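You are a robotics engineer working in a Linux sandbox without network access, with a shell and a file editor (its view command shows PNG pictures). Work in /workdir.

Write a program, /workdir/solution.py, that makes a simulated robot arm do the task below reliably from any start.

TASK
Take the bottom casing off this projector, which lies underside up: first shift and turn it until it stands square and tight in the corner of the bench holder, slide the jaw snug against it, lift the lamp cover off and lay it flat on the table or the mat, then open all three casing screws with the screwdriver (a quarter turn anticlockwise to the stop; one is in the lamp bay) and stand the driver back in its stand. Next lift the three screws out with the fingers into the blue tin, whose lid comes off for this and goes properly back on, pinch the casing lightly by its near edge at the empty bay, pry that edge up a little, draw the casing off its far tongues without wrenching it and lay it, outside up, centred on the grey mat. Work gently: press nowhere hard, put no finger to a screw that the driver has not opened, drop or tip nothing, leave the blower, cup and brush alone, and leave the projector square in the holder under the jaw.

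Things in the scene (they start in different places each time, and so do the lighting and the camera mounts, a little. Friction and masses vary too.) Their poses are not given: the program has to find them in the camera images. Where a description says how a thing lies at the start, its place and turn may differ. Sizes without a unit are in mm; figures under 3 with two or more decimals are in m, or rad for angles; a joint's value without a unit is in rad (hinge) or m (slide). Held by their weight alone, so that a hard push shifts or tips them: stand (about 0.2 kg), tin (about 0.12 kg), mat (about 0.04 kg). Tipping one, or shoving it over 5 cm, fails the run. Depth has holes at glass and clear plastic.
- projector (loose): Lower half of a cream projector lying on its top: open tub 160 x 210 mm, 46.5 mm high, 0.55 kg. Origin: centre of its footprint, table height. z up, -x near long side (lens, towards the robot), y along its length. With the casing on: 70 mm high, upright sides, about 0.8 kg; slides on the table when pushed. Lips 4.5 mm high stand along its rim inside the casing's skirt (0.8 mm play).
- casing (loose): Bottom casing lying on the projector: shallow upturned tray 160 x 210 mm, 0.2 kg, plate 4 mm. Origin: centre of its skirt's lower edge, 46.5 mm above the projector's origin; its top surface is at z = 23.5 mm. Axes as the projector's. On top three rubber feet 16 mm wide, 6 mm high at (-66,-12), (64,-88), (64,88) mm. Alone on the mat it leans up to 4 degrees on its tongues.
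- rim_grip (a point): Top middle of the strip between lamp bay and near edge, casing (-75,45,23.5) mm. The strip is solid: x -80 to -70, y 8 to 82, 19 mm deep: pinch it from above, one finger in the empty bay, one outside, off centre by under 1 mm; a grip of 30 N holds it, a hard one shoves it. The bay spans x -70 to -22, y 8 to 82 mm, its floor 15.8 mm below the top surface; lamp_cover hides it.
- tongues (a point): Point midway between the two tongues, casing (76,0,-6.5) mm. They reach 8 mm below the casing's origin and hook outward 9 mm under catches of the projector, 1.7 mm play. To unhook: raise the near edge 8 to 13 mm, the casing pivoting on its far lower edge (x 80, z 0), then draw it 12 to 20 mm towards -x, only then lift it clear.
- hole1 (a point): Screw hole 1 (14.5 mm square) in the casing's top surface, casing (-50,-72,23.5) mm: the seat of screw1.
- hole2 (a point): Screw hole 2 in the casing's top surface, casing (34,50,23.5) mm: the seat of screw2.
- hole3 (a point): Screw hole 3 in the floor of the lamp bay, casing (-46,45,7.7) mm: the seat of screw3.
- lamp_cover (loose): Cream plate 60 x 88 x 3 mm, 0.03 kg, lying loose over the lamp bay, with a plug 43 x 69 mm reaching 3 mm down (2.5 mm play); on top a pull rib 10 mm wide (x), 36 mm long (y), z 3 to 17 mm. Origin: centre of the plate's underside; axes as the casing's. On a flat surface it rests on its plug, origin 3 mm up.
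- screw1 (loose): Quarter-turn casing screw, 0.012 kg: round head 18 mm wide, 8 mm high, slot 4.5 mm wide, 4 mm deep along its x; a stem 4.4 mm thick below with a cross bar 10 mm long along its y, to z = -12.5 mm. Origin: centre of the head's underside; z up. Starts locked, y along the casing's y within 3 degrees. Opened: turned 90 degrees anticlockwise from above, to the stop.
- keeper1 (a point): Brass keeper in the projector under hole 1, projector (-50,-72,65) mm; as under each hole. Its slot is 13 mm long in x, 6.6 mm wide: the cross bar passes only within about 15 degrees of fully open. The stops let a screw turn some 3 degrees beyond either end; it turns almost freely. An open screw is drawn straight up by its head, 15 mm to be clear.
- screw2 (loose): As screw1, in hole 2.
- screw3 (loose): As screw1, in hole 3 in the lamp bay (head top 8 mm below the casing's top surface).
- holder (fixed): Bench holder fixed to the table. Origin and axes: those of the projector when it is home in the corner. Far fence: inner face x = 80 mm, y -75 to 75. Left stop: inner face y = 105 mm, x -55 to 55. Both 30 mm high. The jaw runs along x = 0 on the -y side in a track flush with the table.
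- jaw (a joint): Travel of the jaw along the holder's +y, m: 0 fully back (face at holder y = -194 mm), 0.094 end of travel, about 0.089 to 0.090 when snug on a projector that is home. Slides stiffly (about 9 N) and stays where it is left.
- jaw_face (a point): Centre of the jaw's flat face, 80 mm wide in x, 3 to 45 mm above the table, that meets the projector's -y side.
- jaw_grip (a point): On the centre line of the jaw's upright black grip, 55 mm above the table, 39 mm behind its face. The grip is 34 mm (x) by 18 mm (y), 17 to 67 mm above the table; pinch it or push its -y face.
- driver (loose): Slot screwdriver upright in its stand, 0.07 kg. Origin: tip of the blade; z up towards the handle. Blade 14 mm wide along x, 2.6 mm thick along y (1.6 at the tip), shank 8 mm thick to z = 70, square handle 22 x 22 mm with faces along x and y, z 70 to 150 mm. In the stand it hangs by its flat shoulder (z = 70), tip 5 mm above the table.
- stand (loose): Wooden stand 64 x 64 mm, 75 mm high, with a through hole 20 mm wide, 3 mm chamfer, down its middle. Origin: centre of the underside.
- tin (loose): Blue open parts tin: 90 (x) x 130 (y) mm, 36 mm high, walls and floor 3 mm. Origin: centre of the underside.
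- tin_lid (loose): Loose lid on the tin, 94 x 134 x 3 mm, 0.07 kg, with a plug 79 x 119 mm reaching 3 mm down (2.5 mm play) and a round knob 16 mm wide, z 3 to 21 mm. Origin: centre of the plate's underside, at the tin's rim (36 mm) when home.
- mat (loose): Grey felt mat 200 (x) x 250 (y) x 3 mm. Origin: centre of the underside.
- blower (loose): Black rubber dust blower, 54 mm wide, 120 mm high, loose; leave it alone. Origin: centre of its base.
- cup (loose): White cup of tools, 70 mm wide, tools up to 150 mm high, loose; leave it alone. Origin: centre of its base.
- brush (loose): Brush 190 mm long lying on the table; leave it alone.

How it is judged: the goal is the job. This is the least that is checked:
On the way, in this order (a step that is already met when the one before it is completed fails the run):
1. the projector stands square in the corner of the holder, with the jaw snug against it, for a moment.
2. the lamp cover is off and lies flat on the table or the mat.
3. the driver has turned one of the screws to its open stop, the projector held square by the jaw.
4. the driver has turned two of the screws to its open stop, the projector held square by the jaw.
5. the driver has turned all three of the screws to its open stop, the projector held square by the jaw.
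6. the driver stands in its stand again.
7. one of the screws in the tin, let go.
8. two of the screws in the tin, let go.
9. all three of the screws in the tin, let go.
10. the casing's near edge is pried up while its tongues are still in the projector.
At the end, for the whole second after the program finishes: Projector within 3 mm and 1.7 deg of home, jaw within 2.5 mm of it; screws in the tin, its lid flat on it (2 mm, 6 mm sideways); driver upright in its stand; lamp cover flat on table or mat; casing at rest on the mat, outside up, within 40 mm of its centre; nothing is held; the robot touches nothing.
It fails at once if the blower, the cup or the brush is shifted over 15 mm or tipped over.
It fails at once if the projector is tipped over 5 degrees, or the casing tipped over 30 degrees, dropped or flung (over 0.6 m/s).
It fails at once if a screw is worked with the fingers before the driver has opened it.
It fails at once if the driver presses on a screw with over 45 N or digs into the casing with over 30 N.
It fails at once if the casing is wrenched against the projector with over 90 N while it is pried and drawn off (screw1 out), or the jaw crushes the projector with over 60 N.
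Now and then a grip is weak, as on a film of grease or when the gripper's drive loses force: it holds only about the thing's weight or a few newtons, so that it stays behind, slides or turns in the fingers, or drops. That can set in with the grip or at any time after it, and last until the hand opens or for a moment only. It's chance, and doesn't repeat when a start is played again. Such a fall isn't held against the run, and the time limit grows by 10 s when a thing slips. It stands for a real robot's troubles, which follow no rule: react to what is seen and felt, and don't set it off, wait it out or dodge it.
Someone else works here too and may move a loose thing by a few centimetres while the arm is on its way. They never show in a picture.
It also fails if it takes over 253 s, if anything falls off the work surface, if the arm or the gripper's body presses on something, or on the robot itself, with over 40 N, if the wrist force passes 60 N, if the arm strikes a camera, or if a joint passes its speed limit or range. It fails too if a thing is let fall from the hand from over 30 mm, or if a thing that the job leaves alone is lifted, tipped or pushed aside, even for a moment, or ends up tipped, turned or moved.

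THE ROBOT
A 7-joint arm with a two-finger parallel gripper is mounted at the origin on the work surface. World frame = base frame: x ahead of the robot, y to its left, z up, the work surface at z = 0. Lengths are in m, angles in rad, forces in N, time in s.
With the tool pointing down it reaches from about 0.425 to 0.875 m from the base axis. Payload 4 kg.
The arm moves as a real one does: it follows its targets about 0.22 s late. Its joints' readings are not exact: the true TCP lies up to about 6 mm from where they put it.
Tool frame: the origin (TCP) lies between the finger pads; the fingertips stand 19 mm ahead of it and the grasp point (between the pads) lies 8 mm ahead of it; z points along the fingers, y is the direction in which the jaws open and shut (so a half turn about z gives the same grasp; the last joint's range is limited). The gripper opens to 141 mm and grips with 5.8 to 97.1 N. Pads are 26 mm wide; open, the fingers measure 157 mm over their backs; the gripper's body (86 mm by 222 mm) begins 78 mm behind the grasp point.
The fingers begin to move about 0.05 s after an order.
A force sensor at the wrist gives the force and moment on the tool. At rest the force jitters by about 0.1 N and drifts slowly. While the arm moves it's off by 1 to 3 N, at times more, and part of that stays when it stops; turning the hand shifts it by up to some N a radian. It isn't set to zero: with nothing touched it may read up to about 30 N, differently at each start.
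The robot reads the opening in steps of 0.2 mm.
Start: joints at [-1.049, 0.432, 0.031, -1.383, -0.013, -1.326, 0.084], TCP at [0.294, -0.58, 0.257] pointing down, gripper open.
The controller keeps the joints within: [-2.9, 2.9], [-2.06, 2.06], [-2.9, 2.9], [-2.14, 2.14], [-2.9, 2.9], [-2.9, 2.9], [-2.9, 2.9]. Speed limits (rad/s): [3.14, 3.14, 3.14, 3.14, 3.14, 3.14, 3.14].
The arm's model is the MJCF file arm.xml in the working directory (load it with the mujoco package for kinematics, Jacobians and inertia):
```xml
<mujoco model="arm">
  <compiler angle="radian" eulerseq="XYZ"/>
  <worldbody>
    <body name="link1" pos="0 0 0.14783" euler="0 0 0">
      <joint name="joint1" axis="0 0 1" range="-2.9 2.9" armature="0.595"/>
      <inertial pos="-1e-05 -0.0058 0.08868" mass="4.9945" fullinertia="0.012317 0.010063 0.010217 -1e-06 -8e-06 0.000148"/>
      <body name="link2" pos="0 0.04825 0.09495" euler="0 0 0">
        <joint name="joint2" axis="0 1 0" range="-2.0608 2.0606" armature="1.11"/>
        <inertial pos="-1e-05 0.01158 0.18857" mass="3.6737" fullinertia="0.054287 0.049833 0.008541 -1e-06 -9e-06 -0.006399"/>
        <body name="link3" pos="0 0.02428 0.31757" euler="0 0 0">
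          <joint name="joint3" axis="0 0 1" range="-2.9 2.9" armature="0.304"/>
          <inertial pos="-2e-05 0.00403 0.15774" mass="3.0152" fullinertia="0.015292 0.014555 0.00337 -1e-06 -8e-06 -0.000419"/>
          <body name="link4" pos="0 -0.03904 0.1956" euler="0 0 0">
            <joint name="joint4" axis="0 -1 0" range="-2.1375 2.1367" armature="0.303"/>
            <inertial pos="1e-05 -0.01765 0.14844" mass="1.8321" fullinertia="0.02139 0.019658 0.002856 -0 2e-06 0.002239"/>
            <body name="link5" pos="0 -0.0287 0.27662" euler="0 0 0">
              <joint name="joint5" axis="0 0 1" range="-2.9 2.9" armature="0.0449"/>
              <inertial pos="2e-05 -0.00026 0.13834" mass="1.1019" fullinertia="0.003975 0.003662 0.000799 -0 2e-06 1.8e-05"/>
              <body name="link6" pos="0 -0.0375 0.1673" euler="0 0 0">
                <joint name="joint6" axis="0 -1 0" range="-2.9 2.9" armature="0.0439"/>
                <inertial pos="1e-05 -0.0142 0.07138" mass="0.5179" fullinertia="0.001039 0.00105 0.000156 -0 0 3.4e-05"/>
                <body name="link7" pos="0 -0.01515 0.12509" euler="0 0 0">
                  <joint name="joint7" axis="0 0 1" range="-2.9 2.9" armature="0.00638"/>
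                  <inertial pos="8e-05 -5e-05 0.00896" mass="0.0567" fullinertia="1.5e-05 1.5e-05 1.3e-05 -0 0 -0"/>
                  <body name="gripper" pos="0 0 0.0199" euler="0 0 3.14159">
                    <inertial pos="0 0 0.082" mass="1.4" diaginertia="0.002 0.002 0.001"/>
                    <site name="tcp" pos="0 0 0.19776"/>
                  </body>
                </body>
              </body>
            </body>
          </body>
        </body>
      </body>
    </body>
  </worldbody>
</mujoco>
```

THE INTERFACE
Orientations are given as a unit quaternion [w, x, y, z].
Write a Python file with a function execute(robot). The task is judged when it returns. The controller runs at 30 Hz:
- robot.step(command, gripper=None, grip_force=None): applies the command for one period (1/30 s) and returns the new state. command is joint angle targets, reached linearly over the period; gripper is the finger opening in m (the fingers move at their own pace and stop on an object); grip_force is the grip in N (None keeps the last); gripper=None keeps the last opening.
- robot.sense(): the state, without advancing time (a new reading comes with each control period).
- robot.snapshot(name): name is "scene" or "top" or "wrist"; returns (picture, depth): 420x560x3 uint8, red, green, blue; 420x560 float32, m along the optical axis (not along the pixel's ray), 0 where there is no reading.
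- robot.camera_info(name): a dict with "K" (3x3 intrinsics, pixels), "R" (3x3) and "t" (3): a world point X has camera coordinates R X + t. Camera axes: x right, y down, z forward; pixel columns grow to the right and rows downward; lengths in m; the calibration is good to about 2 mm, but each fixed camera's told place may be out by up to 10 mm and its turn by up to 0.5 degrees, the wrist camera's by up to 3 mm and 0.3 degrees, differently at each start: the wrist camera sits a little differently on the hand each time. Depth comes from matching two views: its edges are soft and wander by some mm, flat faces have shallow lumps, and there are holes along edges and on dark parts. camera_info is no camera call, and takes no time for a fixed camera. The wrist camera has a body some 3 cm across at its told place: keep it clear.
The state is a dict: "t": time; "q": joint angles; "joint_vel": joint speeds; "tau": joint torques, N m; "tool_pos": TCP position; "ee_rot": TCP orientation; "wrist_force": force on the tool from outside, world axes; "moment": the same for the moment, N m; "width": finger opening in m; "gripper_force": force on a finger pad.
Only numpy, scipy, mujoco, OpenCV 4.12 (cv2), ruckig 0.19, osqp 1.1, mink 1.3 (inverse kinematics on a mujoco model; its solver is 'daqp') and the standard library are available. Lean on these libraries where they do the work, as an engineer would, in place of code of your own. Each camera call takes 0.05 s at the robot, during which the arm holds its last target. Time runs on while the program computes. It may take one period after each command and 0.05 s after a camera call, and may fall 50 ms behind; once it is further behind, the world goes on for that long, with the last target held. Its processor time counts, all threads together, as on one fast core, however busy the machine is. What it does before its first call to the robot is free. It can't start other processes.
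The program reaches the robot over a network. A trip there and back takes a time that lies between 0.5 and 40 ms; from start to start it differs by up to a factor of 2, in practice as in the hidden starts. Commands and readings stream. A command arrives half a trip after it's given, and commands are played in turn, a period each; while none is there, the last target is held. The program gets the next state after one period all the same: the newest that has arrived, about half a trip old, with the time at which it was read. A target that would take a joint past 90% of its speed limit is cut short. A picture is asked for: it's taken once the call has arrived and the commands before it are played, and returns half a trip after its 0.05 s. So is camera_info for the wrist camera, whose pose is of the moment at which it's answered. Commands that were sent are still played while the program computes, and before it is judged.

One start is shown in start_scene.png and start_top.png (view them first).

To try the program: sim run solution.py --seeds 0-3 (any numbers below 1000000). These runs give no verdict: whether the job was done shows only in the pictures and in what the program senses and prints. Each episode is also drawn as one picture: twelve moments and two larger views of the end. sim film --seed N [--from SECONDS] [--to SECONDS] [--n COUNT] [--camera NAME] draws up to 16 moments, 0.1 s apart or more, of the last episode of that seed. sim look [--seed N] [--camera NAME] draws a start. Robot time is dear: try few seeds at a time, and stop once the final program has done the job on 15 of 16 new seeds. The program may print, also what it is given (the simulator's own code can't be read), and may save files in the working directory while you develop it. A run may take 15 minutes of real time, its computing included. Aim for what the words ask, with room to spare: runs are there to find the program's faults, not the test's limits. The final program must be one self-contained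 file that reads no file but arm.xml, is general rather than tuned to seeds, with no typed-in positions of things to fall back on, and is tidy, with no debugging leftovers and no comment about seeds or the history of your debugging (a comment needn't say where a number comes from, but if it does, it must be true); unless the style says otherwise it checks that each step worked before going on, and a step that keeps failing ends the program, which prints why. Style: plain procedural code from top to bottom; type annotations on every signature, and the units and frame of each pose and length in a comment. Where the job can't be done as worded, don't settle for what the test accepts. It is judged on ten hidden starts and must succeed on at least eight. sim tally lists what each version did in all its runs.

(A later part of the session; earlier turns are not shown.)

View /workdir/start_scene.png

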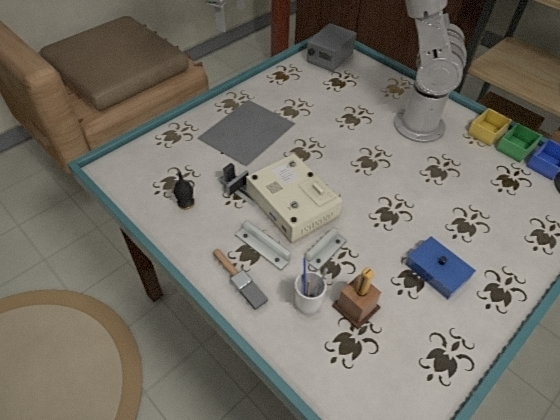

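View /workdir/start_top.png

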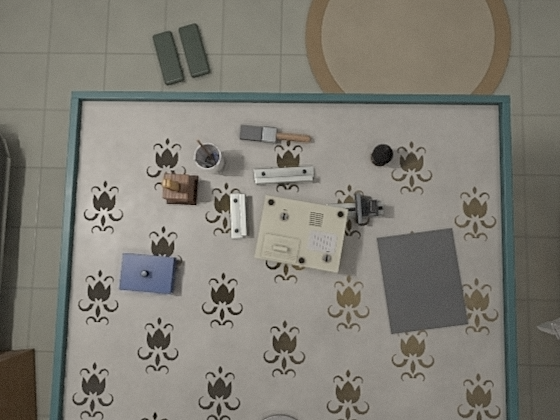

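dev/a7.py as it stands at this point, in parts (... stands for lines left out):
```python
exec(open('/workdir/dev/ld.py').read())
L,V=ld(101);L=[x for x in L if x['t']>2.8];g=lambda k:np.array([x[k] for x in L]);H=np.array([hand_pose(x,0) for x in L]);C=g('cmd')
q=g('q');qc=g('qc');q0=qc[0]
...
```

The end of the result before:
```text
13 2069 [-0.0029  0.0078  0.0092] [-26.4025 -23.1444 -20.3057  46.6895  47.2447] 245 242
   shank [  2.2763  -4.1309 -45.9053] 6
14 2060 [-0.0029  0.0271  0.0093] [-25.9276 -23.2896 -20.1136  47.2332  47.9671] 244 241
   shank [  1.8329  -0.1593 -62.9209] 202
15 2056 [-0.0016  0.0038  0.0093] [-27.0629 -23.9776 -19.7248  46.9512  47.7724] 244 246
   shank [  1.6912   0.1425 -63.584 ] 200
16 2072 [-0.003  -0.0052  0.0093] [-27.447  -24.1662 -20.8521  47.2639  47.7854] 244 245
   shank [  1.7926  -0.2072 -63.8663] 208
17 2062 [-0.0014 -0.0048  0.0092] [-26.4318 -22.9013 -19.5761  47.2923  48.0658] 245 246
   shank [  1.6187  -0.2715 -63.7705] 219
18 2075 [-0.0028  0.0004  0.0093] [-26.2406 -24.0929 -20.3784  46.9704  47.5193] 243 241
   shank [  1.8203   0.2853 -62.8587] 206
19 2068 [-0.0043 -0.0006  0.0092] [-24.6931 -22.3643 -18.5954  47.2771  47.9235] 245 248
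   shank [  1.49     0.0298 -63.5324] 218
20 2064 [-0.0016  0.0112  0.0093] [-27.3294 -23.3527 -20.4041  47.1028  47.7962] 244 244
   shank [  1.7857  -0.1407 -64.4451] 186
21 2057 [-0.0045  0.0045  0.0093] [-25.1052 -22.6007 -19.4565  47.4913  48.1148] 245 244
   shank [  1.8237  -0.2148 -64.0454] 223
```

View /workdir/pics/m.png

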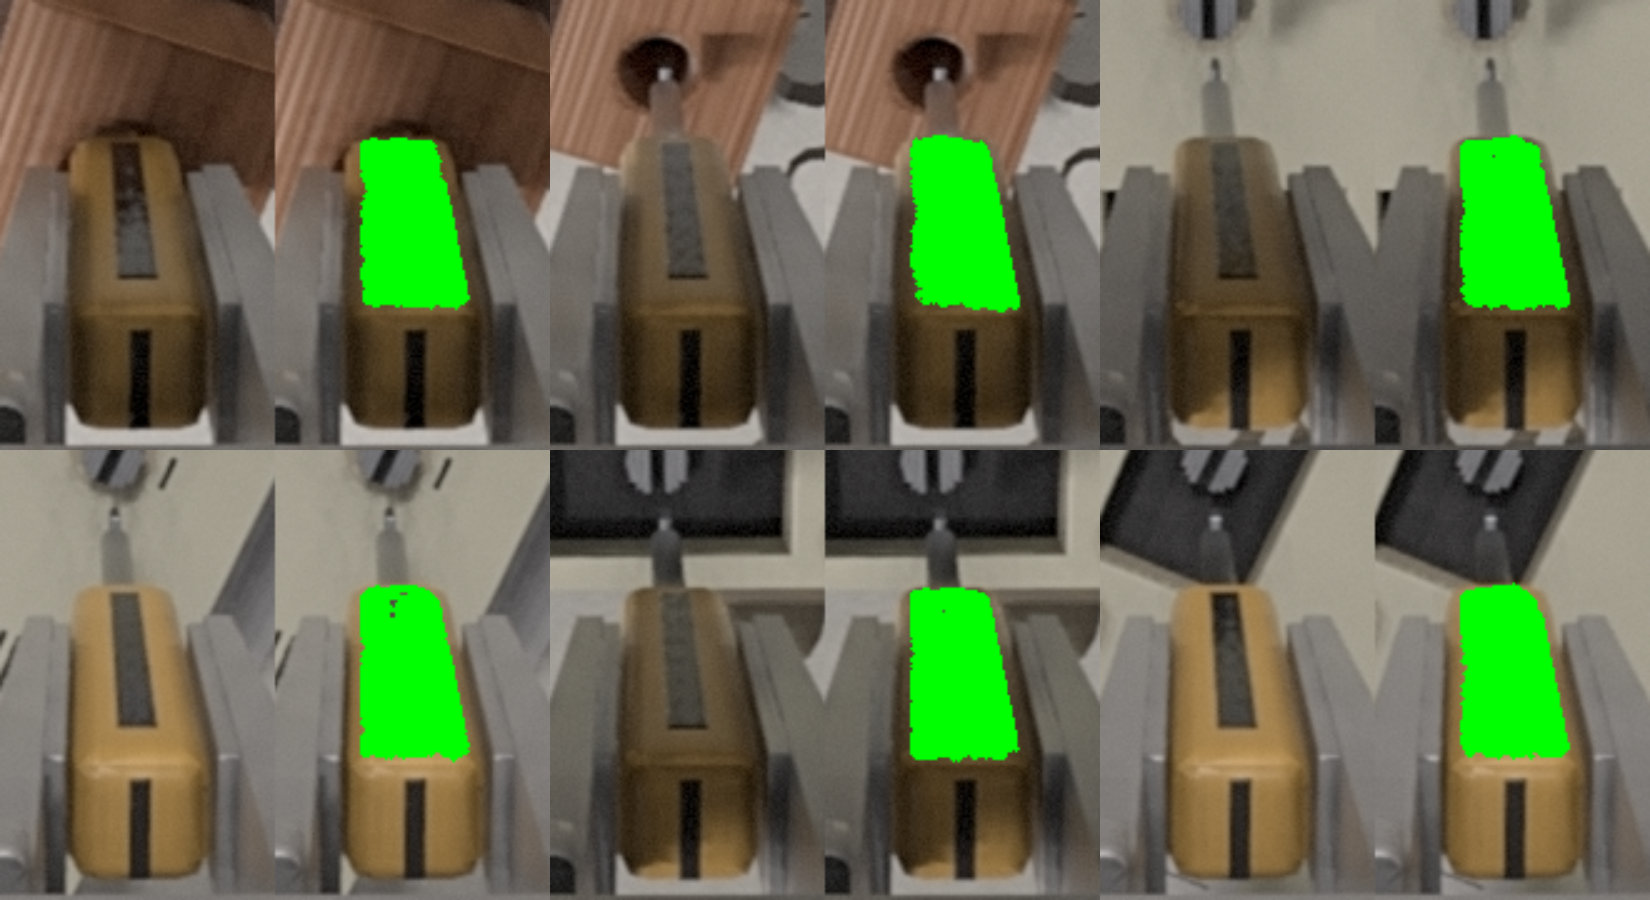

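```bash
cd /workdir; python - <<'E'
s=open('solution.py').read()
def rep(a,b,n=1):
    global s
    assert s.count(a)>=1,a
    s=s.replace(a,b)
def cut(a,b,new):
    global s
    i=s.index(a);j=s.index(b,i) if b else len(s)
    s=s[:i]+new+s[j:]
rep('0.003, 0.0, 0.003, 0.0, 0.0012, 0.0])','0.003, 0.0, 0.003, 0.0, 0.0011, 0.0])')
rep('SERVO_MEMORY = 0.25','SERVO_MEMORY = 0.22')
rep('/ 0.0002, -1.0','/ 0.0005, -1.0')
rep('FAST, BRISK, SLOW, CREEP = 0.45, 0.12, 0.04, 0.008','FAST, CARRY, BRISK, SLOW, CREEP = 0.45, 0.30, 0.12, 0.04, 0.010')
rep('QUARTER = np.pi / 2\n','QUARTER = np.pi / 2\nTRIES = 4\n')
rep('DRIVER_TOP, DRIVER_GRIP = 0.150, 0.100','''DRIVER_TOP, DRIVER_GRIP, DRIVER_SHOULDER = 0.150, 0.082, 0.070

# Boxes round things that stand on the table: m, own frame, x, y and height.
PROJECTOR_BOX = (0.160, 0.210, 0.088)
TIN_BOX = (0.094, 0.134, 0.057)
STAND_BOX = (0.080, 0.080, 0.155)''')
rep('(0.160, 0.210, 0.088))','PROJECTOR_BOX)');rep('(0.094, 0.134, 0.057))','TIN_BOX)');rep('(0.080, 0.080, 0.155))','STAND_BOX)')
rep('''    heading: Array''','''    holding: bool = False
    lost_at: Array | None = None  # hand pose at which the last held thing left the fingers
    heading: Array''')
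rep('''# top points of obstacles, m, world
''','''# top points of obstacles, m, world
    stored: list[int] = field(default_factory=list)  # screws that lie in the tin
''')
rep('''def require(''','''def hand_for(thing: Array, grip: Array) -> Array:
    """The hand pose that brings a thing to a pose; grip is the thing's pose in the hand frame."""
    turn = rotation(thing) * rotation(grip).inv()
    return to_pose(thing[:3] - turn.apply(grip[:3]), turn, thing[3] - grip[3])


def between(start: Array, goal: Array, share: float) -> Array:
    """The pose a share of the way along a straight line, kept off the ring too near the base."""
    pose = start + share * (goal - start)
    least = min(np.linalg.norm(start[:2]), np.linalg.norm(goal[:2]), 0.47)
    pose[:2] *= max(1.0, least / np.linalg.norm(pose[:2]))
    return pose


def require(''')
rep('''arm.state["moment"]])

''','''arm.state["moment"]])
    if arm.holding and arm.state["width"] < 0.002:
        arm.holding, arm.lost_at = False, measured(arm)

''')
cut('def settle','def press','''def settle(arm: Arm, tolerance: float = 0.0005) -> None:
    """Wait for the arm to catch up with its target and for its base joint to stop swinging."""
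    for _ in range(40):
        step(arm, arm.target)
        if arrived(arm, tolerance) and abs(arm.state["joint_vel"][0]) < 16 * tolerance:
            return


def move(arm: Arm, goal: Array, speed: float, halt: Callable[[], bool]) -> bool:
    """Move the hand to the goal; True if halted, in which case it stays where it has got to."""
    start, way = arm.target, goal - arm.target
    distance = np.linalg.norm(way[:3])
    length = max(distance, 0.2 * abs(way[3]) + 0.4 * distance, 0.6 * np.linalg.norm(way[4:]), 1e-6)
    request, profile = ruckig.InputParameter(1), ruckig.Trajectory(1)
    request.current_position, request.target_position = [0.0], [length]
    request.max_velocity, request.max_acceleration, request.max_jerk = [speed], [1.4], [16.0]
    ruckig.Ruckig(1).calculate(request, profile)
    for time in np.arange(PERIOD, profile.duration + PERIOD, PERIOD):
        step(arm, between(start, goal, profile.at_time(min(time, profile.duration))[0][0] / length))
        if halt():
            step(arm, np.where(np.arange(6) < 4, measured(arm), arm.target))
            return True
    return False


def go(arm: Arm, goal: Array, speed: float = FAST, limit: float = BUMP) -> None:
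    """Move the hand along a way on which it should meet nothing and lose nothing."""
    before, holding = arm.state["wrist_force"], arm.holding
    bumped = move(arm, goal, min(speed, CARRY) if holding else speed,
                  lambda: np.linalg.norm(arm.state["wrist_force"] - before) > limit)
    require(not bumped, "the hand met something on its way")
    require(arm.holding == holding, "it slipped out of the fingers")


''')
cut('def set_fingers','# ----------------------------------------------------------------------------------- clearance','''def set_fingers(arm: Arm, opening: float, wait: bool = False) -> None:
    arm.holding = False
    step(arm, arm.target, opening)
    for _ in range(40 * wait):
        if abs(arm.state["width"] - opening) < 0.003:
            return
        step(arm, arm.target)


def pinch(arm: Arm, widths: tuple[float, float], grip: float) -> None:
    """Close the fingers on a thing within the range of widths, giving way to where it stands."""
    settle(arm)
    rest, opening = load(arm), arm.state["width"]
    step(arm, arm.target, 0.0, grip)
    readings = deque([np.inf] * 4, maxlen=4)
    for count in range(45):
        step(arm, arm.target)
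        readings.append(arm.state["width"])
        if count > 7 and max(readings) - min(readings) < 0.0003:
            break
    if not widths[0] < arm.state["width"] < widths[1]:
        set_fingers(arm, opening, wait=True)
        raise Fault("the fingers missed their hold")
    arm.holding, arm.lost_at = True, None
    for _ in range(20):
        sideways = rotation(arm.target).inv().apply(arm.state["wrist_force"] - rest[:3])[1]
        if abs(sideways) < 1.5:
            break
        step(arm, at(arm.target, y=np.clip(sideways, -8.0, 8.0) * 1.5e-5))


def set_down(arm: Arm, pose: Array) -> None:
    """Lower what is held until it rests, which is expected with the hand at the pose."""
    if arm.target[2] > pose[2] + 0.025 or apart(arm.target, pose) > 0.0005:
        go(arm, raised(pose, 0.020))
    settle(arm, 0.002)
    rest = load(arm)
    if not press(arm, raised(pose, 0.002), 5.0, SLOW, rest):
        press(arm, raised(pose, -0.004), 2.5, CREEP, rest)


def let_go(arm: Arm, opening: float, rise: float) -> None:
    """Open the fingers and draw them back along their own length."""
    set_fingers(arm, opening, wait=True)
    go(arm, at(arm.target, z=rise))


''')
rep('for pose in np.linspace(arm.target, goal, 12):','for share in np.linspace(0.0, 1.0, 12):\n        pose = between(arm.target, goal, share)')
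rep('''    cruise = 0.0
''','''    points = points[np.linalg.norm(points[:, :2] - (arm.target + goal)[:2] / 2, axis=1)
                    < apart(arm.target, goal) / 2 + 0.25]
    cruise = 0.0
''')
cut('def body_room','def free_spot','''def body_room(bench: Bench, pose: Array) -> float:
    """Horizontal room round the gripper's body with the hand at the pose, up to 0.03 m."""
    points = np.vstack(list(bench.solids.values()))
    return gaps(points[points[:, 2] > pose[2] + BODY[4] - 0.01], pose, BODY).min(initial=0.03)


def roomiest(bench: Bench, pose: Array) -> Array:
    """The hand pose, turned as little as it takes to leave room round the gripper's body."""
    options = [at(pose, turn=turn) for turn in np.radians([0, 12, -12, 24, -24, 36, -36])]
    return max(options, key=lambda option: body_room(bench, option))


''')
rep('near[3])) >= 0.05','near[3])) >= 0.03')
rep('''def upright(pose: Array) -> Array:
    return pose_of(*pose[:4])


''','')
rep('''def rotation(''','''def upright(pose: Array) -> Array:
    return pose_of(*pose[:4])


def rotation(''')
cut('def find_bump','def find_screw','''def bumps(view: View) -> list[tuple[Array, Array]]:
    """Small things that stand out: a mask of each, and the plane of what lies round its foot."""
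    height = np.nan_to_num(view.height, nan=1.0).astype(np.float32)
    rise = cv2.morphologyEx(height, cv2.MORPH_TOPHAT, np.ones((55, 55), np.uint8))
    found = []
    for blob in blobs((rise > 0.005) & (height < 0.5), least=100):
        ring = grown(blob, 10) & ~grown(blob, 4) & np.isfinite(view.height)
        if blob.sum() < 5000 and ring.sum() > 100:
            found.append((blob, fit_plane(view.points[ring])))
    return found


def over(view: View, plane: Array) -> Array:
    """Per pixel height over a plane."""
    return view.points[..., 2] - view.points[..., 0] * plane[0] - view.points[..., 1] * plane[1] - plane[2]


def pose_on(plane: Array, pose: Array) -> Array:
    """The pose laid onto a plane."""
    return np.array([*pose[:2], plane @ [*pose[:2], 1.0], pose[3], *tilt_of(np.array([*-plane[:2], 1.0]))])


def find_handle(view: View, near: Array, size: tuple[float, float, float], name: str) -> Array:
    """Pose of the foot of the rib or knob of this size (x, y, height) closest to a world point."""
    found = []
    for blob, plane in bumps(view):
        for top in blobs(blob & (abs(over(view, plane) - size[2]) < 0.002), least=60)[:1]:
            pose, seen = fit_rectangle(outline(view, top, np.median(view.points[top, 2])))
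            if np.all(abs(seen - size[:2]) < 0.004):
                found.append(at(pose_on(plane + [0.0, 0.0, size[2]], pose), z=-size[2]))
    require(len(found) > 0, f"the {name} is not to be seen")
    return min(found, key=lambda pose: apart(pose, near))


def find_cover(view: View, near: Array) -> Array:
    """Pose of the middle of the lamp cover's top face."""
    return find_handle(view, near, (0.010, 0.036, 0.014), "lamp cover")


def find_loose_screws(view: View) -> list[Array]:
    """Poses on the ground under things of a fallen screw's size, y across the head."""
    found = []
    for blob, plane in bumps(view):
        rise = over(view, plane)[blob]
        points = view.points[blob][rise > 0.004]
        if len(points) > 60 and 0.007 < np.percentile(rise, 90) < 0.024:
            centre, size, _ = cv2.minAreaRect(points[:, :2].astype(np.float32))
            if 0.011 < min(size) and max(size) < 0.028:
                stem = points[:, :2].mean(axis=0) - points[points[:, 2] > np.percentile(points[:, 2], 70), :2].mean(0)
                yaw = nearest_turn(np.arctan2(stem[1], stem[0]), 0.0, np.pi)
                found.append(upright(pose_on(plane, pose_of(*centre, 0.0, yaw))))
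    return found


''')
rep('''    require(head.sum() > 150, "a screw is not on its seat")
    centre, _ = cv2.minEnclosingCircle(outline(view, sum(blobs(head)) > 0, z)[:, :2].astype(np.float32))
''','''    require(len(blobs(head)) > 0, "a screw is not on its seat")
    centre, radius = cv2.minEnclosingCircle(outline(view, sum(blobs(head)) > 0, z)[:, :2].astype(np.float32))
    require(0.0075 < radius < 0.0105, "a screw is not on its seat")
''')
rep('''    top = find_face(view, (abs(view.height - 0.155) < 0.004) & grown(orange(view), 6), (0.020, 0.020), 0.006,
                    "driver's handle")
''','''    high = (abs(view.height - 0.155) < 0.008) & grown(orange(view), 6)
    require(high.sum() > 100, "the driver is not in its stand")
    level = abs(view.height - np.percentile(view.height[high], 60)) < 0.0015
    top = find_face(view, high & level, (0.020, 0.020), 0.006, "driver's handle")
''')
rep('''def find_stand(''','''def find_driver_grip(view: View) -> Array:
    """Pose of the held driver in the hand frame, from the face of its handle towards the camera."""
    points = local(view.hand, view.points[150:]).reshape(-1, 3)
    points = points[np.all(abs(points - (0.0, 0.0, 0.01)) < (0.07, 0.007, 0.075), axis=1)][:, [0, 2]]
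    require(len(points) > 500, "the driver is not to be seen in the fingers")

    def face(lean: float) -> Array:
        depth = points @ [np.cos(lean), -np.sin(lean)]
        counts, edges = np.histogram(depth, 200, (-0.1, 0.1))
        return points[abs(depth - edges[1 + np.argmax(counts[:-1] + counts[1:])]) < 0.001]

    lean = max(np.radians(np.arange(-50, 51, 1.5)), key=lambda lean: len(face(lean)))
    for _ in range(2):
        lean = np.arctan(np.polyfit(*face(lean).T[::-1], 1)[0])
    outwards, along = np.array([np.cos(lean), -np.sin(lean)]), np.array([np.sin(lean), np.cos(lean)])
    top = np.percentile(face(lean) @ along, 98) + 0.0028  # the handle's edges are rounded
    tip = outwards * (np.median(face(lean) @ outwards) - 0.011) + along * (top - DRIVER_TOP)
    return np.array([tip[0], 0.0, tip[1], 0.0, 0.0, lean])


def find_casing_sag(view: View) -> Array:
    """How far the held casing's top has sunk at the pinch, at its far edge and at its far end."""
    points = local(view.hand, view.points[::2, ::2]).reshape(-1, 3)
    points = points[np.all(abs(points - (0.0, -0.10, 0.0)) < (0.055, 0.04, 0.045), axis=1)]
    require(len(points) > 500, "the casing is not to be seen in the fingers")
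    return RIM_DEPTH - np.array([[0.0, 0.0, 1.0], [0.0, -0.155, 1.0], [-0.150, 0.0, 1.0]]) @ fit_plane(points)


def find_stand(''')
rep('FAR_EDGE = ','RIM_DEPTH = 0.0135  # of the fingertips below the top when they pinch the rim\nFAR_EDGE = ')
cut('def find_lid','# --------------------------------------------------------------------------------------- steps','''def find_lid(view: View, near: Array) -> Array:
    """Pose of the middle of the lid's top face."""
    knob = find_handle(view, near, (0.016, 0.016, 0.018), "lid's knob")
    face = blue(view) & within(view, knob, 0.045)
    require(face.sum() > 500, "the lid is not to be seen")
    plane = fit_plane(view.points[face])
    flush = (abs(over(view, plane)) < 0.0015) & within(view, knob, 0.09)
    lid = find_face(view, flush, (0.094, 0.134), 0.008, "lid")
    return pose_on(plane, pose_of(*knob[:3], lid[3]))


def find_tin(view: View, near: Array) -> Array:
    """Pose of the middle of the open tin's rim, of which one side may be hidden."""
    rim = (abs(view.height - 0.033) < 0.005) & blue(view) & within(view, near, 0.14)
    require(len(blobs(rim)) > 0, "the tin is not to be seen")
    walls = view.points[sum(blobs(rim)) > 0]
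    walls, half = walls[:: len(walls) // 400 + 1], np.array([0.0435, 0.0635])

    def misfit(guess: Array) -> Array:
        return (abs(local(pose_of(*guess[:2], 0.0, guess[2]), walls)[:, :2]) - half).max(axis=1)

    seen, size = fit_rectangle(walls)
    guesses = [at(at(seen, x * size[0] / 2, y * size[1] / 2), -x * fit[0], -y * fit[1], turn=turn)[[0, 1, 3]]
               for x in (-1, 1) for y in (-1, 1) for turn, fit in ((0.0, half), (QUARTER, half[::-1]))]
    best = least_squares(misfit, min(guesses, key=lambda guess: abs(misfit(guess)).mean()),
                         loss="cauchy", f_scale=0.0015, x_scale=[1, 1, 20], max_nfev=15)
    tin = pose_of(*best.x[:2], np.median(walls[:, 2]), nearest_turn(best.x[2], 0.0, np.pi))
    on_ends = abs(local(tin, walls)[:, :2]) > half - 0.003
    require(np.mean(abs(best.fun) < 0.003) > 0.85 and np.all((on_ends & ~on_ends[:, ::-1]).mean(axis=0) > 0.1),
            "the tin is only partly to be seen")
    return raised(tin, 0.036 - np.median(view.height[rim]))


def count_screws(view: View, tin: Array) -> int:
    """How many screws lie in the tin, by the area of its floor that they cover."""
    inside = np.all(abs(local(tin, view.points)[..., :2]) < (0.040, 0.060), axis=2)
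    covered = inside & ~blue(view) & (abs(view.height - 0.016) < 0.011)
    pixel = ((view.eye[2] - tin[2] + 0.025) / view.lens[0, 0]) ** 2
    return sum(round(blob.sum() * pixel / SCREW_AREA) for blob in blobs(covered))


''')
rep('HEAD_HEIGHT, SLOT','SCREW_AREA = 2.3e-4  # m^2 that a lying screw covers\nHEAD_HEIGHT, SLOT')
rep('''def survey(''','''def sight(arm: Arm, bench: Bench, guess: Array, viewpoint: Callable[[Array], Array],
          find: Callable[[View, Array], Array], cargo: tuple[float, ...] | None = None) -> Array:
    """Pose of a thing seen from close by; if it is not where it was, follow it from higher up."""
    rise = 0.0
    for _ in range(5):
        travel(arm, bench, raised(viewpoint(guess), rise), cargo)
        try:
            found = find(look(arm), guess)
        except Fault:
            if rise > 0.0:
                raise
            rise = 0.11
            continue
        if rise == 0.0 and apart(found, guess) < 0.02:
            return found
        guess, rise = found, 0.0
    raise Fault("it cannot be seen from close by")


def survey(''')
cut('def shove','def seat_projector','''def shove(arm: Arm, bench: Bench, start: Array, end: Array, force: float) -> bool:
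    """Come down at the start and push with the fingers' edges; True if it stopped at the end."""
    travel(arm, bench, leaning(raised(start, 0.10 - start[2])))
    settle(arm, 0.004)
    go(arm, leaning(start), BRISK, 8.0)
    settle(arm, 0.003)
    rest = load(arm)
    stopped = (press(arm, leaning(at(end, x=-0.005)), force, 1.25 * SLOW, rest)
               or press(arm, leaning(at(end, x=0.010)), force, CREEP, rest))
    miss = local(end, measured(arm)[:3])[0]
    print("shove", stopped, miss * 1e3)
    go(arm, at(arm.target, x=-0.008), BRISK, 40.0)
    go(arm, leaning(raised(arm.target, 0.10 - arm.target[2])), FAST, 40.0)
    return stopped and abs(miss) < 0.004


''')
rep('''    shove(arm, bench, at(holder, 0.0, -0.194 - back - 0.008, 0.045, QUARTER), snug, 22.0)
''','''    require(shove(arm, bench, at(holder, 0.0, -0.194 - back - 0.008, 0.045, QUARTER), snug, 24.0),
            "the jaw did not come to a stop at the projector")
    bench.poses["cover"] = at(bench.poses["projector"], *COVER_TOP)
''')
rep('RIB_TOP = (-0.046, 0.045, 0.0405)','COVER_TOP = (-0.046, 0.045, 0.0265)')
cut('def remove_cover',None,'''def lies_flat(face: Array, height: float, table_z: float) -> bool:
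    """Whether the pose of a top face is level and at this height over the table or the mat."""
    return np.linalg.norm(face[4:]) < 0.035 and -0.003 < face[2] - table_z - height < 0.005


def last_known(arm: Arm, bench: Bench, name: str) -> Array:
    """Where to look for a thing: where it left the fingers, if it did, or else where it lay."""
    if arm.lost_at is not None:
        bench.poses[name], arm.lost_at = pose_of(*arm.lost_at[:3], bench.poses[name][3]), None
    return bench.poses[name]


def sight_cover(arm: Arm, bench: Bench) -> Array:
    set_fingers(arm, 0.07)
    cover = sight(arm, bench, last_known(arm, bench, "cover"),
                  lambda guess: at(upright(guess), x=0.0, z=0.055, turn=QUARTER), find_cover)
    bench.poses["cover"] = cover
    return cover


def remove_cover(arm: Arm, bench: Bench) -> None:
    """Lift the lamp cover by its rib and lay it on bare table."""
    if not arm.holding:
        grasp = at(sight_cover(arm, bench), z=0.002, turn=QUARTER)
        set_fingers(arm, 0.035)
        go(arm, at(grasp, z=0.02))
        go(arm, grasp, BRISK, 8.0)
        pinch(arm, (0.007, 0.013), 25.0)
        go(arm, raised(arm.target, 0.018), BRISK)
    spot = free_spot(bench, arm.target, 0.054)
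    travel(arm, bench, raised(spot, 0.028), (-0.044, 0.044, -0.030, 0.030, -0.008))
    bench.poses["cover"] = at(spot, z=0.006, turn=-QUARTER)
    set_down(arm, raised(spot, 0.008))
    let_go(arm, 0.035, 0.03)
    cover = sight_cover(arm, bench)
    print("cover", cover)
    require(lies_flat(cover, 0.006, 0.0), "the lamp cover does not lie flat")
    note(bench, "cover", cover, (0.060, 0.088, 0.020))


def sight_driver(arm: Arm, bench: Bench) -> Array:
    """Pose of the top of the driver in its stand, which is noted as an obstacle."""
    set_fingers(arm, 0.06)
    top = sight(arm, bench, bench.poses["stand"], lambda guess: pose_of(*guess[:2], 0.19, guess[3]),
                lambda view, _: find_driver(view))
    note(bench, "stand", top, STAND_BOX)
    return top


def driver_box(grip: Array) -> tuple[float, ...]:
    """The box round the held driver: m, hand frame, x range, y range and lowest z."""
    return min(grip[0], 0.0) - 0.011, max(grip[0], 0.0) + 0.011, -0.011, 0.011, grip[2] - 0.004


def sits_right(grip: Array) -> bool:
    """Whether the driver's pose in the hand frame is the one it was taken up with."""
    return abs(grip[0]) < 0.0035 and abs(grip[2] + DRIVER_GRIP) < 0.004 and abs(grip[5]) < 0.025


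def lower_into_stand(arm: Arm, stand: Array, grip: Array) -> None:
    """Lower the driver from over the stand's top (a pose) into its hole, and let go."""
    home = hand_for(raised(stand, -DRIVER_SHOULDER), grip)
    if arm.target[2] > home[2] + DRIVER_SHOULDER:
        go(arm, raised(home, DRIVER_SHOULDER + 0.008))
        settle(arm, 0.001)
        if press(arm, raised(home, DRIVER_SHOULDER - 0.010), 4.0, SLOW):
            go(arm, raised(arm.target, 0.02), BRISK)
            raise Fault("the blade missed the stand's hole")
    set_down(arm, home)
    let_go(arm, 0.045, 0.09)


def take_driver(arm: Arm, bench: Bench) -> None:
    """Draw the driver out of its stand, its blade along the hand's x."""
    top = sight_driver(arm, bench)
    grasp = raised(top, DRIVER_GRIP - DRIVER_TOP)
    set_fingers(arm, 0.045)
    go(arm, raised(top, 0.008))
    go(arm, grasp, 0.16, 8.0)
    pinch(arm, (0.019, 0.025), 45.0)
    go(arm, raised(arm.target, DRIVER_SHOULDER + 0.016), 0.2, 10.0)
    grip = find_driver_grip(look(arm))
    print("grip", grip)
    if not sits_right(grip):
        lower_into_stand(arm, raised(top, DRIVER_SHOULDER - DRIVER_TOP), grip)
        raise Fault("the driver slid in the fingers")
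    note(bench, "stand", top, (*STAND_BOX[:2], 0.075))
    bench.poses["grip"] = grip


def check_driver(arm: Arm, bench: Bench, view: View, rest: Array) -> None:
    """If the driver has slid, stand it on its tip at a resting pose and take hold of it afresh."""
    grip = bench.poses["grip"] = find_driver_grip(view)
    print("grip", grip)
    if sits_right(grip):
        return
    set_down(arm, hand_for(rest, grip))
    tip = at(measured(arm), *grip[:3])
    set_fingers(arm, 0.030, wait=True)
    go(arm, pose_of(*tip[:2], tip[2] + DRIVER_GRIP, rest[3]), BRISK)
    pinch(arm, (0.019, 0.025), 45.0)
    bench.poses["grip"] = pose_of(0.0, 0.0, -DRIVER_GRIP)
    go(arm, raised(arm.target, 0.02), BRISK)
    raise Fault("the driver slid in the fingers")


def is_open(screw: Array, seat: Array) -> bool:
    return abs(nearest_turn(screw[3] - seat[3] - QUARTER, 0.0, np.pi)) < 0.14


def turn_screw(arm: Arm, bench: Bench, screw: Array, seat: Array) -> None:
    """Put the blade into the slot of a screw (the pose of its top) and turn it to the stop."""
    grip = upright(bench.poses["grip"])
    slot = pose_of(*screw[:2], screw[2] - SLOT_DEPTH, nearest_turn(screw[3], seat[3] + 0.7, np.pi))
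    for sideways in (0.0, 0.0012, -0.0012):
        home = hand_for(at(slot, y=sideways), grip)
        go(arm, raised(home, SLOT_DEPTH + 0.003), BRISK)
        settle(arm, 0.0004)
        press(arm, raised(home, -0.003), 2.0)
        print("depth", (measured(arm) - home)[2] * 1e3)
        if measured(arm)[2] < home[2] + 0.002:
            break
        go(arm, raised(home, SLOT_DEPTH + 0.003), BRISK)
    else:
        raise Fault("the blade does not find the slot")
    tip = at(raised(arm.target, 0.0004), *grip[:3])

    def turned(angle: float) -> Array:
        return hand_for(pose_of(*tip[:3], seat[3] + np.radians(angle)), grip)

    # The blade has some 15 degrees of play in the slot, so the hand meets the stop at about 108.
    go(arm, turned(96), 0.35)
    settle(arm, 0.005)
    rest = load(arm)
    stopped = move(arm, turned(115), 0.08, lambda: rest[5] - load(arm)[5] > 0.03)
    settle(arm, 0.002)
    print("turn", stopped, np.degrees(arm.target[3] - seat[3]))
    go(arm, at(arm.target, turn=-0.2))
    go(arm, raised(arm.target, 0.006), SLOW)
    go(arm, raised(arm.target, 0.010))
    check_driver(arm, bench, look(arm), pose_of(*tip[:3], arm.target[3]))


def open_screws(arm: Arm, bench: Bench, shut: list[int]) -> None:
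    """Turn the shut screws with the driver, striking each off the list once it is seen open."""
    if not arm.holding:
        take_driver(arm, bench)
    seats = [at(bench.poses["projector"], *seat) for seat in SEATS]
    for _ in range(2 * len(shut) + 1):
        index = shut[0]
        beside = at(seats[index], x=-0.016)
        grip = bench.poses["grip"]
        travel(arm, bench, hand_for(raised(beside, HEAD_HEIGHT + 0.014), grip), driver_box(grip))
        view = look(arm)
        check_driver(arm, bench, view, beside)
        screws = {}
        for other in list(shut):
            with suppress(Fault):
                screws[other] = find_screw(view, seats[other])
                print("screw", other, local(seats[other], screws[other][:3]) * 1e3, np.degrees(screws[other][3] - seats[other][3]))
                if is_open(screws[other], seats[other]):
                    shut.remove(other)
        require(index in screws, "a screw is not to be seen")
        if index in shut:
            turn_screw(arm, bench, screws[index], seats[index])
            shut.append(shut.pop(0))
        if not shut:
            return
    raise Fault("a screw will not open")


def return_driver(arm: Arm, bench: Bench) -> None:
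    """Stand the driver back in its stand."""
    if arm.holding:
        grip, yaw = bench.poses["grip"], bench.poses["stand"][3]
        stand = sight(arm, bench, bench.poses["stand"],
                      lambda guess: hand_for(at(pose_of(*guess[:2], 0.092, yaw), x=-0.045), grip),
                      lambda view, _: find_stand(view), driver_box(grip))
        stand[3] = yaw
        note(bench, "stand", stand, (*STAND_BOX[:2], 0.075))
        grip = bench.poses["grip"] = find_driver_grip(look(arm))
        travel(arm, bench, hand_for(raised(stand, 0.016), grip), driver_box(grip))
        lower_into_stand(arm, stand, grip)
    sight_driver(arm, bench)


def sight_lid(arm: Arm, bench: Bench) -> Array:
    set_fingers(arm, 0.11)
    lid = sight(arm, bench, last_known(arm, bench, "lid"), lambda guess: raised(upright(guess), 0.09), find_lid)
    bench.poses["lid"] = lid
    return lid


def take_lid(arm: Arm, bench: Bench, lid: Array) -> None:
    """Lift the lid, seen at a pose, by its knob."""
    grasp = roomiest(bench, at(lid, z=0.003))
    set_fingers(arm, 0.04)
    go(arm, at(grasp, z=0.022))
    go(arm, grasp, BRISK, 8.0)
    pinch(arm, (0.013, 0.019), 35.0)
    bench.poses["grip"] = pose_of(0.0, 0.0, -0.003, lid[3] - grasp[3])
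    bench.solids.pop("lid", None)
    go(arm, raised(arm.target, 0.008), SLOW)
    go(arm, raised(arm.target, 0.012))


def remove_lid(arm: Arm, bench: Bench) -> None:
    """Take the lid off the tin and lay it on bare table."""
    if not arm.holding:
        lid = sight_lid(arm, bench)
        if lid[2] > 0.03 and np.linalg.norm(lid[4:]) < 0.02 and apart(lid, bench.poses["tin"]) < 0.07:
            note(bench, "tin", lid, (*TIN_BOX[:2], 0.036))
        take_lid(arm, bench, lid)
    spot = free_spot(bench, arm.target, 0.082)
    travel(arm, bench, raised(spot, 0.029), LID_CARGO)
    set_down(arm, raised(spot, 0.009))
    require(arm.holding and measured(arm)[2] < 0.016, "the lid did not reach the table")
    note(bench, "lid", at(spot, z=0.006, turn=bench.poses["grip"][3]), (*TIN_BOX[:2], 0.024))
    let_go(arm, 0.036, 0.03)


def draw_screw(arm: Arm, screw: Array, seat: Array) -> None:
    """Draw an opened screw (the pose of its top) out by its head, easing it along its keeper."""
    skew = nearest_turn(screw[3] - seat[3] - QUARTER, 0.0, np.pi)
    grasp = pose_of(*screw[:2], screw[2] - HEAD_HEIGHT + 0.001, seat[3] + skew)
    go(arm, grasp, BRISK, 8.0)
    pinch(arm, (0.013, 0.020), 25.0)
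    grasp, rest = at(arm.target, turn=-skew), load(arm)
    for along in (0.0, 0.0013, -0.0013, 0.0026, -0.0026):
        if along != 0.0 or abs(skew) > 0.06:
            go(arm, at(grasp, x=along), SLOW)
            settle(arm)
        if not press(arm, at(grasp, x=along, z=0.016), 5.0, 0.03, rest):
            require(arm.holding, "the screw slipped out of the fingers")
            return
        print("caught", along, measured(arm)[2] - grasp[2])
    go(arm, grasp, SLOW)
    let_go(arm, 0.036, 0.02)
    raise Fault("the screw is caught in its keeper")


def gather_screw(arm: Arm, bench: Bench, index: int) -> None:
    """Look for a screw that has fallen, and take it up unless it has fallen into the tin."""
    casing, tin = bench.poses["projector"], bench.poses["tin"]
    fixtures = [at(casing, *foot) for foot in FEET] + [bench.poses["lid"]]
    fixtures += [at(casing, *SEATS[other]) for other in range(3) if other != index and other not in bench.stored]

    def find_stray(view: View, near: Array) -> Array:
        strays = [screw for screw in find_loose_screws(view)
                  if min(apart(screw, fixture) for fixture in fixtures) > 0.012
                  and gaps(screw[None, :3], tin, (-0.042, 0.042, -0.062, 0.062))[0] > 0.0]
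        require(len(strays) > 0, "the fallen screw is not to be seen")
        return min(strays, key=lambda screw: apart(screw, near))

    set_fingers(arm, FULL_OPENING)
    fell = bench.poses["screw"]
    for place in (fell, (fell + tin) / 2, tin, casing):
        travel(arm, bench, pose_of(*place[:2], 0.19, tin[3]))
        view = look(arm)
        if apart(place, tin) < 0.06 and count_screws(view, tin) > len(bench.stored):
            return
        with suppress(Fault):
            screw = find_stray(view, fell)
            break
    else:
        raise Fault("the fallen screw is not to be seen")
    set_fingers(arm, 0.06)
    screw = sight(arm, bench, screw, lambda guess: pose_of(*guess[:2], guess[2] + 0.06, guess[3]), find_stray)
    bench.poses["screw"] = screw
    set_fingers(arm, 0.036)
    go(arm, raised(screw, 0.025))
    settle(arm, 0.001)
    press(arm, raised(screw, 0.0015), 4.0, 0.025)
    pinch(arm, (0.004, 0.026), 25.0)
    go(arm, raised(arm.target, 0.02), BRISK)


def store_screw(arm: Arm, bench: Bench, index: int) -> None:
    """Bring one screw into the tin, from its seat or from wherever it has fallen."""
    seat = at(bench.poses["projector"], *SEATS[index])
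    bench.poses.setdefault("screw", seat)
    if not arm.holding and apart(last_known(arm, bench, "screw"), seat) < 0.015:
        set_fingers(arm, 0.036)
        travel(arm, bench, raised(seat, 0.035))
        screw = None
        with suppress(Fault):
            screw = find_screw(look(arm), seat)
        if screw is not None:
            print("pick", index, local(seat, screw[:3]) * 1e3, np.degrees(screw[3] - seat[3]))
            draw_screw(arm, screw, seat)
    if not arm.holding:
        gather_screw(arm, bench, index)
    if arm.holding:
        tin = sight(arm, bench, bench.poses["tin"], lambda guess: at(pose_of(*guess[:2], 0.10, guess[3]), x=-0.01),
                    find_tin, (-0.012, 0.012, -0.012, 0.012, -0.014))
        note(bench, "tin", tin, (*TIN_BOX[:2], 0.036))
        spot = roomiest(bench, at(tin, y=0.028 * (len(bench.stored) - 1), z=-0.033 + 0.0135))
        go(arm, raised(spot, 0.045))
        set_down(arm, spot)
        require(arm.holding, "the screw slipped out of the fingers")
        require(measured(arm)[2] < tin[2] - 0.005, "the screw did not get down into the tin")
        let_go(arm, 0.032, 0.04)
    bench.stored.append(index)
    del bench.poses["screw"]


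def replace_lid(arm: Arm, bench: Bench) -> None:
    """Put the lid back on the tin, its plug inside the rim."""
    if not arm.holding:
        take_lid(arm, bench, sight_lid(arm, bench))
    grip = bench.poses["grip"]
    tin = sight(arm, bench, bench.poses["tin"],
                lambda guess: hand_for(at(pose_of(*guess[:2], 0.11, guess[3]), x=-0.075), grip), find_tin, LID_CARGO)
    print("tin", tin - bench.poses["tin"])
    note(bench, "tin", tin, (*TIN_BOX[:2], 0.036))
    home = hand_for(raised(tin, 0.003), grip)
    go(arm, raised(home, 0.02))
    settle(arm, 0.001)
    set_down(arm, home)
    print("lid on", (measured(arm) - home)[2])
    bench.poses["lid"] = raised(tin, 0.003)
    let_go(arm, 0.04, 0.03)
    lid = sight_lid(arm, bench)
    print("lid", local(tin, lid[:3]) * 1e3, np.degrees(lid[3:] - tin[3:]))
    require(apart(lid, tin) < 0.005 and abs(lid[2] - tin[2] - 0.003) < 0.0013
            and np.linalg.norm(lid[4:]) < 0.018, "the lid is not properly on")
    note(bench, "tin", tin, TIN_BOX)


def rim_hand(casing: Array) -> Array:
    """The hand pose that pinches the rim of the casing at a pose."""
    return at(casing, *RIM_GRIP[:2], RIM_GRIP[2] - RIM_DEPTH, QUARTER)


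def sight_casing(arm: Arm, bench: Bench) -> Array:
    set_fingers(arm, FULL_OPENING)
    if arm.lost_at is not None:
        bench.poses["casing"], arm.lost_at = at(upright(arm.lost_at), -0.045, -0.075, turn=-QUARTER), None
    casing = sight(arm, bench, bench.poses["casing"],
                   lambda guess: at(upright(guess), -0.01, 0.0, 0.20, QUARTER),
                   lambda view, guess: find_casing(view, guess[3]))
    bench.poses["casing"] = casing
    return casing


def pinch_rim(arm: Arm, casing: Array) -> Array:
    """Pinch the rim of the casing seen at a pose; returns its pose as the fingers find it."""
    set_fingers(arm, 0.06)
    go(arm, at(casing, RIM_GRIP[0], -0.02, RIM_GRIP[2] + 0.04, QUARTER))
    foot = at(casing, *FEET[0], CASING_TOP + FOOT_RISE)
    shifts = [seen - foot[:3] for seen in find_feet(look(arm)) if apart(seen, foot) < 0.005]
    require(len(shifts) == 1, "the casing is not where it was")
    print("shift", shifts[0] * 1e3)
    casing = casing + pose_of(*shifts[0])
    set_fingers(arm, 0.028)
    go(arm, at(rim_hand(casing), z=0.024))
    settle(arm, 0.001)
    go(arm, rim_hand(casing), 0.08, 8.0)
    pinch(arm, (0.007, 0.013), 30.0)
    return casing + arm.target - rim_hand(casing)


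def check_casing(arm: Arm, back: Array) -> None:
    """If the casing has sunk in the fingers, lower it towards a hand pose and let go."""
    sag = find_casing_sag(look(arm))
    print("sag", sag * 1e3)
    if arm.holding and abs(sag[0]) < 0.003 and abs(sag).max() < 0.012:
        return
    if arm.holding:
        press(arm, back, 6.0, 0.025)
    let_go(arm, 0.028, 0.04)
    raise Fault("the casing slid in the fingers")


def remove_casing(arm: Arm, bench: Bench) -> None:
    """Pry the casing's near edge up, draw it off its tongues and lay it on the mat."""
    home = bench.poses["projector"]
    bench.poses.setdefault("casing", home)
    if not arm.holding:
        casing = sight_casing(arm, bench)
        drawn = -local(home, casing[:3])[0]
        print("casing", local(home, casing[:3]) * 1e3, np.degrees(casing[3:] - home[3:]))
        casing = pinch_rim(arm, upright(casing) if np.linalg.norm(casing[4:]) < 0.015 else casing)
        if apart(casing, home) < 0.013:
            far_edge = upright(at(casing, *FAR_EDGE))
            pried = swung(at(far_edge, x=-FAR_EDGE[0]), far_edge, PRY_ANGLE)
            go(arm, rim_hand(pried), 0.025, 25.0)
            check_casing(arm, rim_hand(casing))
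            casing = pried + at(far_edge, x=drawn - 0.0165) - far_edge
            go(arm, rim_hand(casing), 0.02, 25.0)
            settle(arm, 0.001)
            bench.poses["casing"] = casing
        go(arm, raised(arm.target, 0.015), SLOW, 15.0)
        check_casing(arm, rim_hand(casing))
    note(bench, "projector", home, (*PROJECTOR_BOX[:2], 0.060))
    with suppress(Fault):
        bench.poses["mat"] = find_mat(look_down(arm))
    mat = bench.poses["mat"]
    mat = pose_of(*mat[:3], nearest_turn(mat[3], np.arctan2(mat[1], mat[0]), np.pi))
    rests = swung(raised(mat, 0.008), at(mat, x=0.080), -0.05)
    travel(arm, bench, raised(rim_hand(rests), 0.025), (-0.150, 0.060, -0.155, 0.005, -0.025))
    set_down(arm, rim_hand(rests))
    print("casing down", (measured(arm) - rim_hand(rests))[2])
    bench.poses["casing"] = rests
    let_go(arm, 0.028, 0.04)
    set_fingers(arm, FULL_OPENING)
    go(arm, at(mat, 0.0, -0.01, 0.29, QUARTER))
    view = look(arm)
    casing = bench.poses["casing"] = find_casing(view, mat[3])
    with suppress(Fault):
        mat = bench.poses["mat"] = find_mat(view)
        print("mat seen")
    print("casing", casing - mat)
    require(apart(casing, mat) < 0.02 and casing[2] < mat[2] + 0.012, "the casing does not lie centred on the mat")


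def attempt(arm: Arm, bench: Bench, job: Callable[..., None], *details: Any) -> None:
    """Do a job, starting it again from what is then seen whenever it goes wrong."""
    for _ in range(TRIES):
        try:
            job(arm, bench, *details)
            return
        except Fault as fault:
            print(f"{job.__name__}: {fault}")
        if not arm.holding:
            move(arm, raised(arm.target, 0.04), BRISK, lambda: False)
    raise Fault(f"{job.__name__} failed {TRIES} times")


def execute(robot: Any) -> None:
    arm = connect(robot)
    try:
        bench = survey(arm)
        attempt(arm, bench, calibrate)
        attempt(arm, bench, seat_projector)
        attempt(arm, bench, close_jaw)
        attempt(arm, bench, remove_cover)
        attempt(arm, bench, open_screws, [1, 2, 0])
        attempt(arm, bench, return_driver)
        attempt(arm, bench, remove_lid)
        for index in (1, 2, 0):
            attempt(arm, bench, store_screw, index)
        attempt(arm, bench, replace_lid)
        attempt(arm, bench, remove_casing)
    except Fault as fault:
        print(f"Stopped: {fault}.")
    else:
        print("Done: the casing lies on the mat.")
''')
rep('from dataclasses','from contextlib import suppress\nfrom dataclasses')
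rep('FAR_EDGE = (0.080, 0.0, 0.0)','FAR_EDGE = (0.080, 0.0, 0.0)\nPRY_ANGLE = 0.068  # rad about the far edge, which raises the near edge 11 mm')
rep('STAND_BOX = (0.080, 0.080, 0.155)','STAND_BOX = (0.080, 0.080, 0.155)\nLID_CARGO = (-0.07, 0.07, -0.08, 0.08, -0.009)  # m, hand frame: x range, y range, lowest z')
rep('''    note(bench, "tin", lid, TIN_BOX)
    handles''','''    note(bench, "tin", lid, TIN_BOX)
    bench.poses["lid"] = lid
    handles''')
open('solution.py','w').write(s)
E
python - <<'E'
exec(open('/workdir/dev/ld.py').read())
L,V=ld(0)
for i in (9,10): print(find_cover(V[i],V[i].hand))
print(find_lid(V[23],V[23].hand),find_tin(V[25],V[25].hand),find_driver(V[12]),find_driver(V[22]),find_driver_grip(V[15]),find_driver_grip(V[13]))
print([find_loose_screws(V[i]) for i in (8,21,26)])
E
time dev/go.sh 0
```

```text
[ 0.5702  0.0223  0.073  -0.0472 -0.0037 -0.0047]
[ 0.3149  0.3583  0.0061 -0.0272  0.0012 -0.0024]
[ 0.4378  0.3869  0.039  -0.1667  0.0007  0.0003] [ 0.4365  0.3864  0.036  -0.167   0.      0.    ] [0.5849 0.2577 0.1545 0.3235 0.     0.    ] [0.5825 0.2576 0.1546 0.3368 0.     0.    ] [-0.0003  0.     -0.0988  0.      0.     -0.0129] [-0.0006  0.     -0.0994  0.      0.     -0.0114]
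[[array([0.6497, 0.0206, 0.0702, 0.2342, 0.    , 0.    ]), array([ 0.5574, -0.0966,  0.0703, -0.2239,  0.    ,  0.    ])], [array([0.4323, 0.3875, 0.0387, 0.5991, 0.    , 0.    ])], [array([ 0.556 , -0.0959,  0.0702, -1.0383,  0.    ,  0.    ]), array([ 0.568 ,  0.0218,  0.0542, -0.3352,  0.    ,  0.    ])]]
seed 0: ran (60.48 s, 0.17 s of it while the program computed)
  peaks (forces smoothed over 0.04 s; joint_speed as a share of its limit): {'wrist_N': 16.58, 'joint_speed': 0.73}
  printed:
    [13.4] calib [[  -1.1416    0.932  -135.6011]  [  -1.1728    0.4287  -30.9433]] 0.0001 0.9952 3
    [15.0] seat -36.9452 -35.7067 1.4030
    [19.8] shove True -0.4850
    [25.7] shove True 1.4266
    [28.6] seat 0.6405 0.6469 -0.0667
    [35.7] shove False 0.9671
    [36.4] close_jaw: the jaw did not come to a stop at the projector
    [43.1] shove False 2.1558
    [43.8] close_jaw: the jaw did not come to a stop at the projector
    [50.5] shove False 2.1598
    [51.2] close_jaw: the jaw did not come to a stop at the projector
    [57.9] shove False 2.1534
    [58.6] close_jaw: the jaw did not come to a stop at the projector
    [59.2] Stopped: close_jaw failed 4 times.
    [59.2] end
seed 0 drawn, picture: /workdir/pics/film_32_0.png

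real	1m15.978s
user	0m0.038s
sys	0m0.012s
```

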